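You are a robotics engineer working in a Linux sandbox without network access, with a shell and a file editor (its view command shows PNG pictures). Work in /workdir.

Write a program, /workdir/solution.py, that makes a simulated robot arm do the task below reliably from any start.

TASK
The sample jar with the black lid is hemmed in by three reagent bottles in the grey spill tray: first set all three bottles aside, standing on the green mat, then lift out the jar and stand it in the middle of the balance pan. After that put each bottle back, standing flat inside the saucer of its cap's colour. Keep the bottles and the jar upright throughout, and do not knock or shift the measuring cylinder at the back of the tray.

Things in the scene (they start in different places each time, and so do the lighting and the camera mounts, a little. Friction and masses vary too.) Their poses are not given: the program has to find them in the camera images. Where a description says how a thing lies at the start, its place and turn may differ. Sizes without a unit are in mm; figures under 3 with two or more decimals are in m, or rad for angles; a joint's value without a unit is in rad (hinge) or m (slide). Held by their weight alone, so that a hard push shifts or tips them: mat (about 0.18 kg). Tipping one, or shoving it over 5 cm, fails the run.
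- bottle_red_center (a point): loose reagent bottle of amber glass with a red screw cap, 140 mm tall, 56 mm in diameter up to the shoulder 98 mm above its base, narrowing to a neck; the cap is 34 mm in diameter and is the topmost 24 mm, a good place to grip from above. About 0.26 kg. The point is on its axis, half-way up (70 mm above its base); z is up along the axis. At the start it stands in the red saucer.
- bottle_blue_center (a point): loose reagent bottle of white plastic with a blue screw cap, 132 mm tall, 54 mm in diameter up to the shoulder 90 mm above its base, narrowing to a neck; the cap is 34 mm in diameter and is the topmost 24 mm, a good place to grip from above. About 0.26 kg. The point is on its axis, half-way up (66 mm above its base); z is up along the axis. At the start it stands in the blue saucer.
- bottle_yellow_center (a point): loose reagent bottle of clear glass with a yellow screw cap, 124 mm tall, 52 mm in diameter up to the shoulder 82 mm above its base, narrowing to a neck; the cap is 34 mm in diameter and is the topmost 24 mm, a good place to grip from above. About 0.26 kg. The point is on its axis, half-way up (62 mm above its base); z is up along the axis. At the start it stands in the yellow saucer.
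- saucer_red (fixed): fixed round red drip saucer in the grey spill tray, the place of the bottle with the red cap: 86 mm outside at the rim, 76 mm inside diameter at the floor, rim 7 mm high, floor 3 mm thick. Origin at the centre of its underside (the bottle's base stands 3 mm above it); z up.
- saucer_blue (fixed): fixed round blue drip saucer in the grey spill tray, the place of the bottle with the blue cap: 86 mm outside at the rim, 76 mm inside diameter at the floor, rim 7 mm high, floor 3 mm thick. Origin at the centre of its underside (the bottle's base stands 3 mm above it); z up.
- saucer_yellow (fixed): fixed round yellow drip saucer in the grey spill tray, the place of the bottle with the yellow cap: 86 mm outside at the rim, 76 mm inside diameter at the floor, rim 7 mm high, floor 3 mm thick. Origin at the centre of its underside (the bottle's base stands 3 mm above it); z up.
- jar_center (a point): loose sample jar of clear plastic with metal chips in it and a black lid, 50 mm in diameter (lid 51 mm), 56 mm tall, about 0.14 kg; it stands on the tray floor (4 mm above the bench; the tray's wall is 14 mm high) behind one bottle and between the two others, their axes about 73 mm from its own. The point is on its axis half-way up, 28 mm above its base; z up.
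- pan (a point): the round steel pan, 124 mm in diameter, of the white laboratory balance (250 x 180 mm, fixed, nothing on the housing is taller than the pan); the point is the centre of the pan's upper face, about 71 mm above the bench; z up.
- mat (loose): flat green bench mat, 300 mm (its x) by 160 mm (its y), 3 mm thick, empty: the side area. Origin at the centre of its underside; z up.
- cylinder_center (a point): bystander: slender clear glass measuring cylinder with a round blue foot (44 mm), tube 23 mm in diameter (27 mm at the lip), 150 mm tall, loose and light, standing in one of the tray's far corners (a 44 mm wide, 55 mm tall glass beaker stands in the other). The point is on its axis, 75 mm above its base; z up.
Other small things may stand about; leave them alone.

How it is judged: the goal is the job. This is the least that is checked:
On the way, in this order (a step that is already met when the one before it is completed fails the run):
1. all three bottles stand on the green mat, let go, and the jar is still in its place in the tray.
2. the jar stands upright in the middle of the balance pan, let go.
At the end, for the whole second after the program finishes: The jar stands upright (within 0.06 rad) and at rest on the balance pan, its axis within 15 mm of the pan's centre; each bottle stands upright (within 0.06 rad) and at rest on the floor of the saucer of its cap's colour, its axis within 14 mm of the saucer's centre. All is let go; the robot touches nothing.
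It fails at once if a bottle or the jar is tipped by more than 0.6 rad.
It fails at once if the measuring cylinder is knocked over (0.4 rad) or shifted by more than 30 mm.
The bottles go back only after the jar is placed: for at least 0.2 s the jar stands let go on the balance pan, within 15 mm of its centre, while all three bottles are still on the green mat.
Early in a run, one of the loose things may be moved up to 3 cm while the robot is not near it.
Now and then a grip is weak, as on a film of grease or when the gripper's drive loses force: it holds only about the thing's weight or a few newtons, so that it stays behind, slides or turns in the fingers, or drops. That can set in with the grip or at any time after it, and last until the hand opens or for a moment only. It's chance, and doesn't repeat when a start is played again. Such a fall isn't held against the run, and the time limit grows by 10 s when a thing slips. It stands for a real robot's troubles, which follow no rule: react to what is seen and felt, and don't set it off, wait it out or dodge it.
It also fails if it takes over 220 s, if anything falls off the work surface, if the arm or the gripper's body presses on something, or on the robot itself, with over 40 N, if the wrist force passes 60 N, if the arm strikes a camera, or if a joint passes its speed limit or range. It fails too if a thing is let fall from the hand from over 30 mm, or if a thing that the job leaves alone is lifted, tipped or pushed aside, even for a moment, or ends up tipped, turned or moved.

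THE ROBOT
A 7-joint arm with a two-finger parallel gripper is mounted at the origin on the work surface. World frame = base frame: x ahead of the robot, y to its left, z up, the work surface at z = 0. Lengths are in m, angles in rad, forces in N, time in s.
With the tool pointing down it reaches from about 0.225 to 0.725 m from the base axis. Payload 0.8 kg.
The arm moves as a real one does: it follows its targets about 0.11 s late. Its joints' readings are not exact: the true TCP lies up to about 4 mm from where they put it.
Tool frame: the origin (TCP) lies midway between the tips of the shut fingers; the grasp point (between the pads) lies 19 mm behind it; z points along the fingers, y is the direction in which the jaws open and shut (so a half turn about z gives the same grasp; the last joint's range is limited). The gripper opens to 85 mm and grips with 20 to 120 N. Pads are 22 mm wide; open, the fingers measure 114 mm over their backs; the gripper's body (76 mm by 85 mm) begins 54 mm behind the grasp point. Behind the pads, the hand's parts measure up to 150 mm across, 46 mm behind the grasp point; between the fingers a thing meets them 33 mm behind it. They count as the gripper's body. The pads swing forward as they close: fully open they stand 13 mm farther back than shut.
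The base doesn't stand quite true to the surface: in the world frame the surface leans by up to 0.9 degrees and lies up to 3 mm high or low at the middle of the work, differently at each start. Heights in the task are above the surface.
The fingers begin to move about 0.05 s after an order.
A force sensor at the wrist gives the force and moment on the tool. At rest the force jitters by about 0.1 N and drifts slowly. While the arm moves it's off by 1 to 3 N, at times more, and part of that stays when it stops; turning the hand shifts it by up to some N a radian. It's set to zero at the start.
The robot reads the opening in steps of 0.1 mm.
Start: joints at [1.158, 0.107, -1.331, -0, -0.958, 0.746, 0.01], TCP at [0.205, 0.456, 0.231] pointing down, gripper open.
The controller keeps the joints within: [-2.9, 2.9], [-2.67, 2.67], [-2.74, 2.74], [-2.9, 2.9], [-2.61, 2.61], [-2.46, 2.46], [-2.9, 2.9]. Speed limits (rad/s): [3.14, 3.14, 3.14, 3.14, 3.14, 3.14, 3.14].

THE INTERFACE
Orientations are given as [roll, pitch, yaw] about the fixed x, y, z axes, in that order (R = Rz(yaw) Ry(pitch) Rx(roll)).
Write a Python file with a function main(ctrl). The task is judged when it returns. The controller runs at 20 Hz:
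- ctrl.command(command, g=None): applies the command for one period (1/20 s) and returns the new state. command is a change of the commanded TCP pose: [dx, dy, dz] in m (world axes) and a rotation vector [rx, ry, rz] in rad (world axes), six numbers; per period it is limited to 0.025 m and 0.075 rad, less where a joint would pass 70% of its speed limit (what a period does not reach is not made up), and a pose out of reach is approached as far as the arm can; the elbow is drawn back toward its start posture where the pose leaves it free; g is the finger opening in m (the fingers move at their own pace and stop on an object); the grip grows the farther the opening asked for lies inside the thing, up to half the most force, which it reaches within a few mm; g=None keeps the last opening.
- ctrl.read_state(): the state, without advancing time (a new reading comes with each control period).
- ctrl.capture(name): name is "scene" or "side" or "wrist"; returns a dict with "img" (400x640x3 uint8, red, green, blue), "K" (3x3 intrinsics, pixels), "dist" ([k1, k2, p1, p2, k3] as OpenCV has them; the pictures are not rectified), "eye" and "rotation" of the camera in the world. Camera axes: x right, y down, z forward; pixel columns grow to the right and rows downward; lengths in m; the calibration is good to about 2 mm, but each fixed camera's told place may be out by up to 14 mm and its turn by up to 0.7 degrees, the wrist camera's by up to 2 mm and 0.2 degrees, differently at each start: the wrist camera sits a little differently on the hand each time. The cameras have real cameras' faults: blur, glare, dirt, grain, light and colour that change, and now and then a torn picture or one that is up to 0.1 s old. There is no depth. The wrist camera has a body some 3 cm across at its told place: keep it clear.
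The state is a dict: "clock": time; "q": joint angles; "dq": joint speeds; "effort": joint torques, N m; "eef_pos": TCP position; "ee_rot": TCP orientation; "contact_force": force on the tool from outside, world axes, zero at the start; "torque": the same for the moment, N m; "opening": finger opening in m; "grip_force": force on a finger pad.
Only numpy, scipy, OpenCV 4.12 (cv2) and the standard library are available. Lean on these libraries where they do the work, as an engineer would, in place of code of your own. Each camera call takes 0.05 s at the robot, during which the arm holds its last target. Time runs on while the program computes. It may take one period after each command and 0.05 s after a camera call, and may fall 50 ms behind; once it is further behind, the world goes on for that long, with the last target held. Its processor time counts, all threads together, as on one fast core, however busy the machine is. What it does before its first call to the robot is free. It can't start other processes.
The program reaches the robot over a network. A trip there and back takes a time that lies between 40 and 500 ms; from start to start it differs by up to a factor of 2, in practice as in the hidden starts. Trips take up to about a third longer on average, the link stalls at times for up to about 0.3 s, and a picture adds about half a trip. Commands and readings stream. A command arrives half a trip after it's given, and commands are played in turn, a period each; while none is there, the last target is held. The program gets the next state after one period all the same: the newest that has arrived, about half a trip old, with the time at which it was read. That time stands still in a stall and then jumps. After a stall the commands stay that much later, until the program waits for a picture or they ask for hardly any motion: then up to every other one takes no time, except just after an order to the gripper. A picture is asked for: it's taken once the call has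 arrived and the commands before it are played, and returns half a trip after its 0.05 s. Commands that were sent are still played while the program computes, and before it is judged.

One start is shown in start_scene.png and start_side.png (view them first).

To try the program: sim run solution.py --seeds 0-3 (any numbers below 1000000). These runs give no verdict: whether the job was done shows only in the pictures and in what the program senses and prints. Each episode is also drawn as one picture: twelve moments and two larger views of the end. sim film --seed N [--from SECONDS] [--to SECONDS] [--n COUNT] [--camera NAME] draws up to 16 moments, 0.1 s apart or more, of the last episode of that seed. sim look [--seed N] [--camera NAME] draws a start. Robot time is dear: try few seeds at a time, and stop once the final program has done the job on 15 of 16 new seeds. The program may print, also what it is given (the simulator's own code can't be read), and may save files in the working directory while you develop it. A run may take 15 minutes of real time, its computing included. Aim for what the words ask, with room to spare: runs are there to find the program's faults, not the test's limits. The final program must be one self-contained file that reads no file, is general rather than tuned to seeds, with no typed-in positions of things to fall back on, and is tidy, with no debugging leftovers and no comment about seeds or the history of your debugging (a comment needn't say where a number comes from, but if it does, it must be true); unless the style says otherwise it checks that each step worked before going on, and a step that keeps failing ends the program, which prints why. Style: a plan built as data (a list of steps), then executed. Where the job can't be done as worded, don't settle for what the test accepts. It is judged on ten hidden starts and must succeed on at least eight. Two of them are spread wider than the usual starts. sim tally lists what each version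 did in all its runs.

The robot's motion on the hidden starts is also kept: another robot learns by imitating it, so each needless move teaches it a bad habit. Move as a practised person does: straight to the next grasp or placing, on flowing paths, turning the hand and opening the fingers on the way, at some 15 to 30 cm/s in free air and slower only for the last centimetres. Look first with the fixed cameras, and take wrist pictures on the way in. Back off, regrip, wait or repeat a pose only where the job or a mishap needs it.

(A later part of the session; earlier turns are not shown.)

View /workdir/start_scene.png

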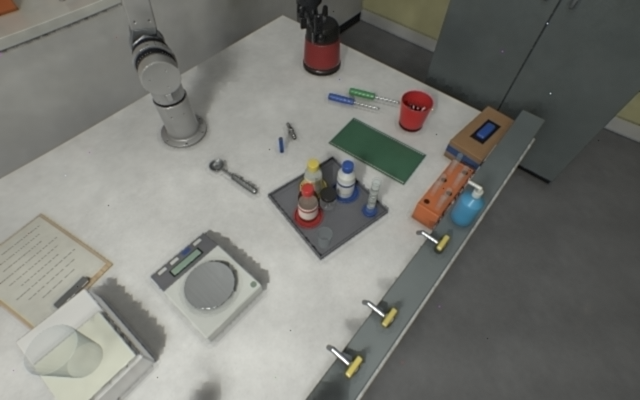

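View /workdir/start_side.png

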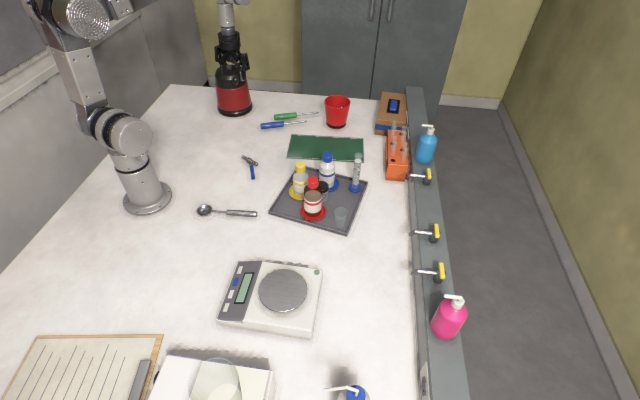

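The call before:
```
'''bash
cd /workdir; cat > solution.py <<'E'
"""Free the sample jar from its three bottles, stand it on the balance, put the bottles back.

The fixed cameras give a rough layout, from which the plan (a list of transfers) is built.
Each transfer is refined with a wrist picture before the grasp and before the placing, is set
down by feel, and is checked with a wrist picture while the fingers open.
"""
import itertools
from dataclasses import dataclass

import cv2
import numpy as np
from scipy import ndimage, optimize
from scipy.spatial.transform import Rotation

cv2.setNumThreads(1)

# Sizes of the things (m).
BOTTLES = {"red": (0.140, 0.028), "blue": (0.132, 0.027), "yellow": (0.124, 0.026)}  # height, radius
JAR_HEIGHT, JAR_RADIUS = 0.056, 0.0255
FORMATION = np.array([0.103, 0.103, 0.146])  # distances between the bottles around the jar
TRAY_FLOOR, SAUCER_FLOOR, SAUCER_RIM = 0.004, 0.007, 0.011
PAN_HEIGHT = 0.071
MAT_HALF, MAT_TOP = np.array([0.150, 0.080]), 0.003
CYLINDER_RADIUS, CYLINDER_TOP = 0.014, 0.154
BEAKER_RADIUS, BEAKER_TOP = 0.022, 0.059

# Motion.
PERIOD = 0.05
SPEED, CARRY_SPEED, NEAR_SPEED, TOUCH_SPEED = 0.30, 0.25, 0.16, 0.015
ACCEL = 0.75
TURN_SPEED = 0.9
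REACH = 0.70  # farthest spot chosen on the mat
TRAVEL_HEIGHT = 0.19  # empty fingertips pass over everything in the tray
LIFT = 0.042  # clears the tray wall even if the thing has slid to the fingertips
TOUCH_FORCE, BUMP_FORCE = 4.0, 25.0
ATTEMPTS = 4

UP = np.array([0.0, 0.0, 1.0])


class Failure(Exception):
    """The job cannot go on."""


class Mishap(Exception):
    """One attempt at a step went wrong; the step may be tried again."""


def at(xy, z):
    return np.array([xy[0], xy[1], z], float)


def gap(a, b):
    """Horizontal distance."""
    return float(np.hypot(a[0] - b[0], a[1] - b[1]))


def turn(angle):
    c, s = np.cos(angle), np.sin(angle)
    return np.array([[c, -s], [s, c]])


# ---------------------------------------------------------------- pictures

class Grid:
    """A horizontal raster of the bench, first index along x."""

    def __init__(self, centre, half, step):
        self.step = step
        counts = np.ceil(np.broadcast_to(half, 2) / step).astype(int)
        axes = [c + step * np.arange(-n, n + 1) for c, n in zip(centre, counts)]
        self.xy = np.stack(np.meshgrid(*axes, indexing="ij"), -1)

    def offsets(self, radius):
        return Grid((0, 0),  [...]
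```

View /workdir/m.png

View /workdir/m2.png

```text
-0.23 [0.564 0.024] cyl [0.104 0.083] [ 0.602 -0.323  0.003] 0.09 [0.546 0.329 0.071] 0.2 0.02 [([0.042, 0.03 ]), ([-0.03,  0.03]), ([-0.102,  0.03 ])]
-0.21 [0.685 0.033] cyl [0.099 0.08 ] [ 0.495 -0.405  0.003] -0.08 [0.521 0.323 0.071] 0.17 0.02 [([0.082, 0.02 ]), ([0.  , 0.02]), ([-0.082,  0.02 ])]
-0.19 [0.533 0.117] cyl [0.096 0.091] [0.423 0.429 0.003] 0.08 [ 0.521 -0.307  0.071] 0.17 0.02 [([ 0.082, -0.01 ]), ([ 0.  , -0.01]), ([-0.082, -0.01 ])]
-0.07 [0.576 0.07 ] cyl [0.103 0.08 ] [0.492 0.427 0.003] 0.01 [ 0.554 -0.33   0.071] 0.17 0.02 [([ 0.072, -0.02 ]), ([-0.01, -0.02]), ([-0.092, -0.02 ])]
-0.02 [0.672 0.036] cyl [ 0.095 -0.1  ] [ 0.507 -0.394  0.003] 0.11 [0.526 0.345 0.071] 0.18 0.02 [([0.082, 0.01 ]), ([0.  , 0.01]), ([-0.082,  0.01 ])]
cam in tool [  75.8   -6.8 -141.1] dq 0.011 tcp [699.4 105.4 194.5]
    red bottle     0.39 None 0.002
    blue bottle    0.54 None 0.002
    yellow bottle  0.96 (([710.4,  98.8, 131. ]), ([698.1,  96.3,  92.1])) 0.007
    jar            0.45 (([696.7,  28. ,  60. ]), ([695.5,  26.8,  56. ])) 0.007
    sred           0.6 (([626.8,  43.6,  11. ]), ([623. ,  41.8,   2.7])) 0.007
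    sblue          0.53 None 0.007
    syellow        0.71 (([712.7,  99.1,  11. ]), ([712.7,  99.1,  10.8])) 0.006
cam in tool [  76.8   -7.1 -144.5] dq 0.016 tcp [617.3  51.3 196.5]
    red bottle     0.97 (([626.5,  39.6, 147. ]), ([615.2,  36.5, 114.3])) 0.006
    blue bottle    1.0 (([684.8, -42.4, 139. ]), ([684.4, -47.5, 128.9])) 0.005
    yellow bottle  0.39 None 0.002
    jar            0.22 (([695.4,  28. ,  60. ]), ([695.4,  27.6,  56. ])) 0.008
    sred           0.64 (([626.1,  42.2,  11. ]), ([626.1,  42.2,  11.1])) 0.007
    sblue          0.51 (([681.8, -43.7,  11. ]), ([681.9, -43.3,  12.3])) 0.006
    syellow        0.41 (([712.7,  99.3,  11. ]), ([712.7,  99.3,  11.4])) 0.006
cam in tool [  75.4   -6.1 -140.1] dq 0.01 tcp [672.1 -36.8 193.7]
    blue bottle    0.99 (([683.9, -42.5, 139. ]), ([681.2, -43. , 130.8])) 0.005
    yellow bottle  0.93 (([712. , 100.3, 131. ]), ([710.2, 106.6, 121.2])) 0.005
    jar            0.54 (([695.7,  28.1,  60. ]), ([694.1,  29.8,  51.8])) 0.006
    sred           0.59 None 0.006
    sblue          0.65 (([680.7, -43.7,  11. ]), ([680.8, -43.7,  11.3])) 0.006
    syellow        0.57 (([711.8,  99. ,  11. ]), ([711.8,  99.2,  10.4])) 0.006
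cam in tool [  76.1   -6.8 -142.6] dq 0.014 tcp [683.3 -41.6 116.7]
    blue bottle    1.0 (([683.2, -42.4, 139. ]), ([680. , -42.7, 134. ])) 0.005
    jar            0.5 (([695.2,  27.9,  60. ]), ([694. ,  29. ,  56.4])) 0.007
    sred           0.41 (([625.4,  41.9,  11. ]), ([624.7,  42.2,   9.8])) 0.007
    sblue          0.58 (([680.2, -43.6,  11. ]), ([680.5, -43.6,  12. ])) 0.006
    syellow        0.56 (([711.4,  98.8,  11. ]), ([711.3,  99.1,  10.4])) 0.006
cam in tool [  76.    -6.7 -141.9] dq 0.007 tcp [683.9 -41.8 117.5]
    blue bottle    0.95 (([683.2, -41.6, 139. ]), ([679.6, -41.9, 133.2])) 0.006
    jar            0.53 (([695.2,  27.9,  60. ]), ([693.9,  29.2,  56.1])) 0.007
    sred           0.27 None 0.003
    sblue          0.58 (([680.2, -43.6,  11. ]), ([680.5, -43.6,  12. ])) 0.006
    syellow        0.56 (([711.4,  98.7,  11. ]), ([711.2,  99.3,  10. ])) 0.006
cam in tool [  75.1   -6.9 -139.8] dq 0.018 tcp [684.  -41.8 158.2]
    blue bottle    0.78 (([651.5, -44.5, 139. ]), ([651.7, -44.5, 139.3])) 0.006
    yellow bottle  0.19 None 0.002
    jar            0.55 (([695.4,  27.8,  60. ]), ([693.8,  29.4,  54. ])) 0.006
    sred           0.34 (([625.3,  41.7,  11. ]), ([625.3,  41.7,  11.1])) 0.006
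    sblue          0.52 (([680.6, -43.7,  11. ]), ([680.6, -43.7,  11. ])) 0.006
    syellow        0.55 (([711.6,  98.7,  11. ]), ([711.4,  99. ,  10.3])) 0.006
cam in tool [  76.4   -6.8 -143.2] dq 0.007 tcp [682.4 -41.6 112.2]
    blue bottle    0.99 (([683.4, -41.9, 139. ]), ([680.2, -42.2, 134. ])) 0.006
    jar            0.51 (([695.2,  27.9,  60. ]), ([693.9,  29.2,  55.9])) 0.006
    sred           0.39 (([625.3,  41.9,  11. ]), ([624.8,  42.2,  10.1])) 0.006
    sblue          0.58 (([680.2, -43.5,  11. ]), ([680.5, -43.5,  11.9])) 0.006
    syellow        0.55 (([711.4,  98.8,  11. ]), ([711.2,  99.3,  10. ])) 0.006
cam in tool [  75.7   -8.2 -141.5] dq 0.013 tcp [692.7  39.4 195.1]
    red bottle     0.96 (([627.9,  40.5, 147. ]), ([615.5,  39.9, 130.3])) 0.005
    blue bottle    0.91 (([684.4, -42.1, 139. ]), ([679. , -47.9, 126.3])) 0.005
    yellow bottle  0.98 (([712.6,  99.6, 131. ]), ([709.9, 102.1, 121.2])) 0.005
    jar            0.42 (([696. ,  28.1,  60. ]), ([693.4,  27.4,  50.3])) 0.007
    sred           0.48 None 0.006
    sblue          0.61 (([681.3, -44. ,  11. ]), ([681.3, -43.9,  11.1])) 0.006
    syellow        0.64 (([712.4,  98.5,  11. ]), ([712.3,  98.6,  10.6])) 0.006
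cam in tool [  75.9   -7.1 -142.4] dq 0.01 tcp [522.8 322.5 195.6]
    pan            0.5 (([536.2, 316.8,  71. ]), ([535.7, 316.7,  68.8])) 0.012
cam in tool [  75.8   -6.5 -141.2] dq 0.009 tcp [544.3 198.9 200.8]
    blue bottle    1.0 (([552.9, 176.2, 139. ]), ([551.8, 175.7, 135.7])) 0.006
    jar            0.45 (([544.4, 106.1,  60. ]), ([544.2, 105.9,  59.2])) 0.006
    sred           0.53 None 0.007
    sblue          0.64 (([554.4, 180.2,  11. ]), ([555. , 180.5,  14.1])) 0.006
    syellow        0.42 (([472.3, 118.4,  11. ]), ([473. , 118.8,  12.7])) 0.006
cam in tool [  76.7   -6.9 -142.9] dq 0.007 tcp [463.1 137.  202. ]
    red bottle     0.99 (([533.7,  36.9, 147. ]), ([533.3,  30.9, 135.8])) 0.005
    blue bottle    0.52 None 0.007
    yellow bottle  0.95 (([471.1, 120.2, 131. ]), ([468.5, 119.3, 122.8])) 0.006
    jar            0.24 (([543.1, 106.9,  60. ]), ([543.1, 106.4,  56.4])) 0.007
    sred           0.4 None 0.008
    sblue          0.46 (([555.6, 181.4,  11. ]), ([555.4, 180.8,  16.3])) 0.006
    syellow        0.69 (([472.4, 118.9,  11. ]), ([472.6, 119. ,  11.9])) 0.006
cam in tool [  75.6   -7.2 -141.5] dq 0.01 tcp [525.1  56.7 199.9]
    red bottle     0.97 (([532.7,  36.7, 147. ]), ([529.8,  35.5, 138.8])) 0.006
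    blue bottle    1.0 (([552.4, 178.3, 139. ]), ([550.6, 182.6, 131.3])) 0.005
    jar            0.42 (([543.4, 106.7,  60. ]), ([542.6, 107.3,  55.9])) 0.006
    sred           0.62 (([533.2,  35.2,  11. ]), ([533.4,  35.3,  11.9])) 0.006
    sblue          0.6 (([554. , 181.1,  11. ]), ([554.2, 180.6,  12.4])) 0.006
    syellow        0.6 (([471.5, 118.6,  11. ]), ([472.2, 118.3,  12.6])) 0.006
cam in tool [  76.3   -6.9 -142.7] dq 0.008 tcp [534.3  41.2 130.4]
    red bottle     0.97 (([531.9,  37. , 147. ]), ([528.2,  36.5, 141.1])) 0.005
    jar            0.41 (([543.1, 107. ,  60. ]), ([542.5, 107.5,  58.1])) 0.007
    sred           0.51 (([532.7,  35.5,  11. ]), ([532.9,  35.5,  11.7])) 0.006
    sblue          0.62 (([553.4, 181.4,  11. ]), ([553.6, 180.9,  11.9])) 0.006
    syellow        0.49 (([471.1, 118.7,  11. ]), ([471.6, 118.5,  11.9])) 0.006
cam in tool [  76.    -6.8 -141.9] dq 0.003 tcp [535.3  41.3 131.2]
    red bottle     0.95 (([532.3,  42.3, 147. ]), ([527.8,  41.9, 139.7])) 0.006
    jar            0.46 (([543.2, 107.2,  60. ]), ([542.6, 107.7,  58.1])) 0.007
    sred           0.51 (([532.7,  35.4,  11. ]), ([532.8,  35.4,  11.3])) 0.006
    sblue          0.62 (([553.4, 181.3,  11. ]), ([553.5, 181. ,  11.5])) 0.007
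    syellow        0.25 None 0.007
cam in tool [  75.8   -6.8 -141.4] dq 0.007 tcp [534.   41.2 170.9]
    red bottle     0.78 (([500.7,  39.6, 147. ]), ([496.3,  39.2, 140.3])) 0.007
    blue bottle    0.59 None 0.002
    jar            0.56 (([543.3, 107. ,  60. ]), ([542.4, 107.9,  56.3])) 0.006
    sred           0.55 (([533. ,  35.3,  11. ]), ([533. ,  35.3,  11.1])) 0.007
    sblue          0.59 (([553.6, 181.1,  11. ]), ([553.9, 180.5,  12.4])) 0.007
    syellow        0.35 None 0.007
cam in tool [  75.6   -6.6 -141. ] dq 0.005 tcp [535.1  41.3 128. ]
    red bottle     0.98 (([533. ,  41.1, 147. ]), ([529.4,  40.7, 141.4])) 0.006
    jar            0.41 (([543.1, 107.2,  60. ]), ([542.5, 107.7,  58.1])) 0.007
    sred           0.48 (([532.7,  35.5,  11. ]), ([532.7,  35.5,  11.1])) 0.006
    sblue          0.61 (([553.3, 181.3,  11. ]), ([553.5, 180.9,  11.7])) 0.007
    syellow        0.46 (([471.1, 118.8,  11. ]), ([471.5, 118.6,  11.7])) 0.007
cam in tool [  75.4   -7.5 -141.1] dq 0.004 tcp [540.4 130.9 200.9]
    red bottle     0.97 (([534. ,  40.4, 147. ]), ([528.5,  33.8, 133.9])) 0.006
    blue bottle    1.0 (([552.6, 177.1, 139. ]), ([550.6, 178.3, 132.7])) 0.006
    yellow bottle  0.97 (([470.2, 120.2, 131. ]), ([460.7, 119. , 117.3])) 0.005
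    jar            0.36 (([543.9, 106.3,  60. ]), ([542.7, 105.8,  55.4])) 0.007
    sred           0.45 None 0.007
    sblue          0.6 (([554.1, 180.9,  11. ]), ([554.6, 180.6,  13.6])) 0.007
    syellow        0.52 (([471.9, 118.5,  11. ]), ([472.7, 118.6,  12.7])) 0.006
cam in tool [  76.1   -7.2 -141.8] dq 0.008 tcp [ 523.9 -301.   200.9]
    pan            0.56 None 0.015
Traceback (most recent call last):
  File "/workdir/dev/t_layout.py", line 8, in <module>
    L=Layout([Picture(d[n]) for n in('scene','side')]); t1=time.time(); P=build_plan(L); t2=time.time()
  File "/workdir/solution.py", line 379, in __init__
    raise Mishap("the fixed cameras do not show the three bottles and the mat")
solution.Mishap: the fixed cameras do not show the three bottles and the mat
```

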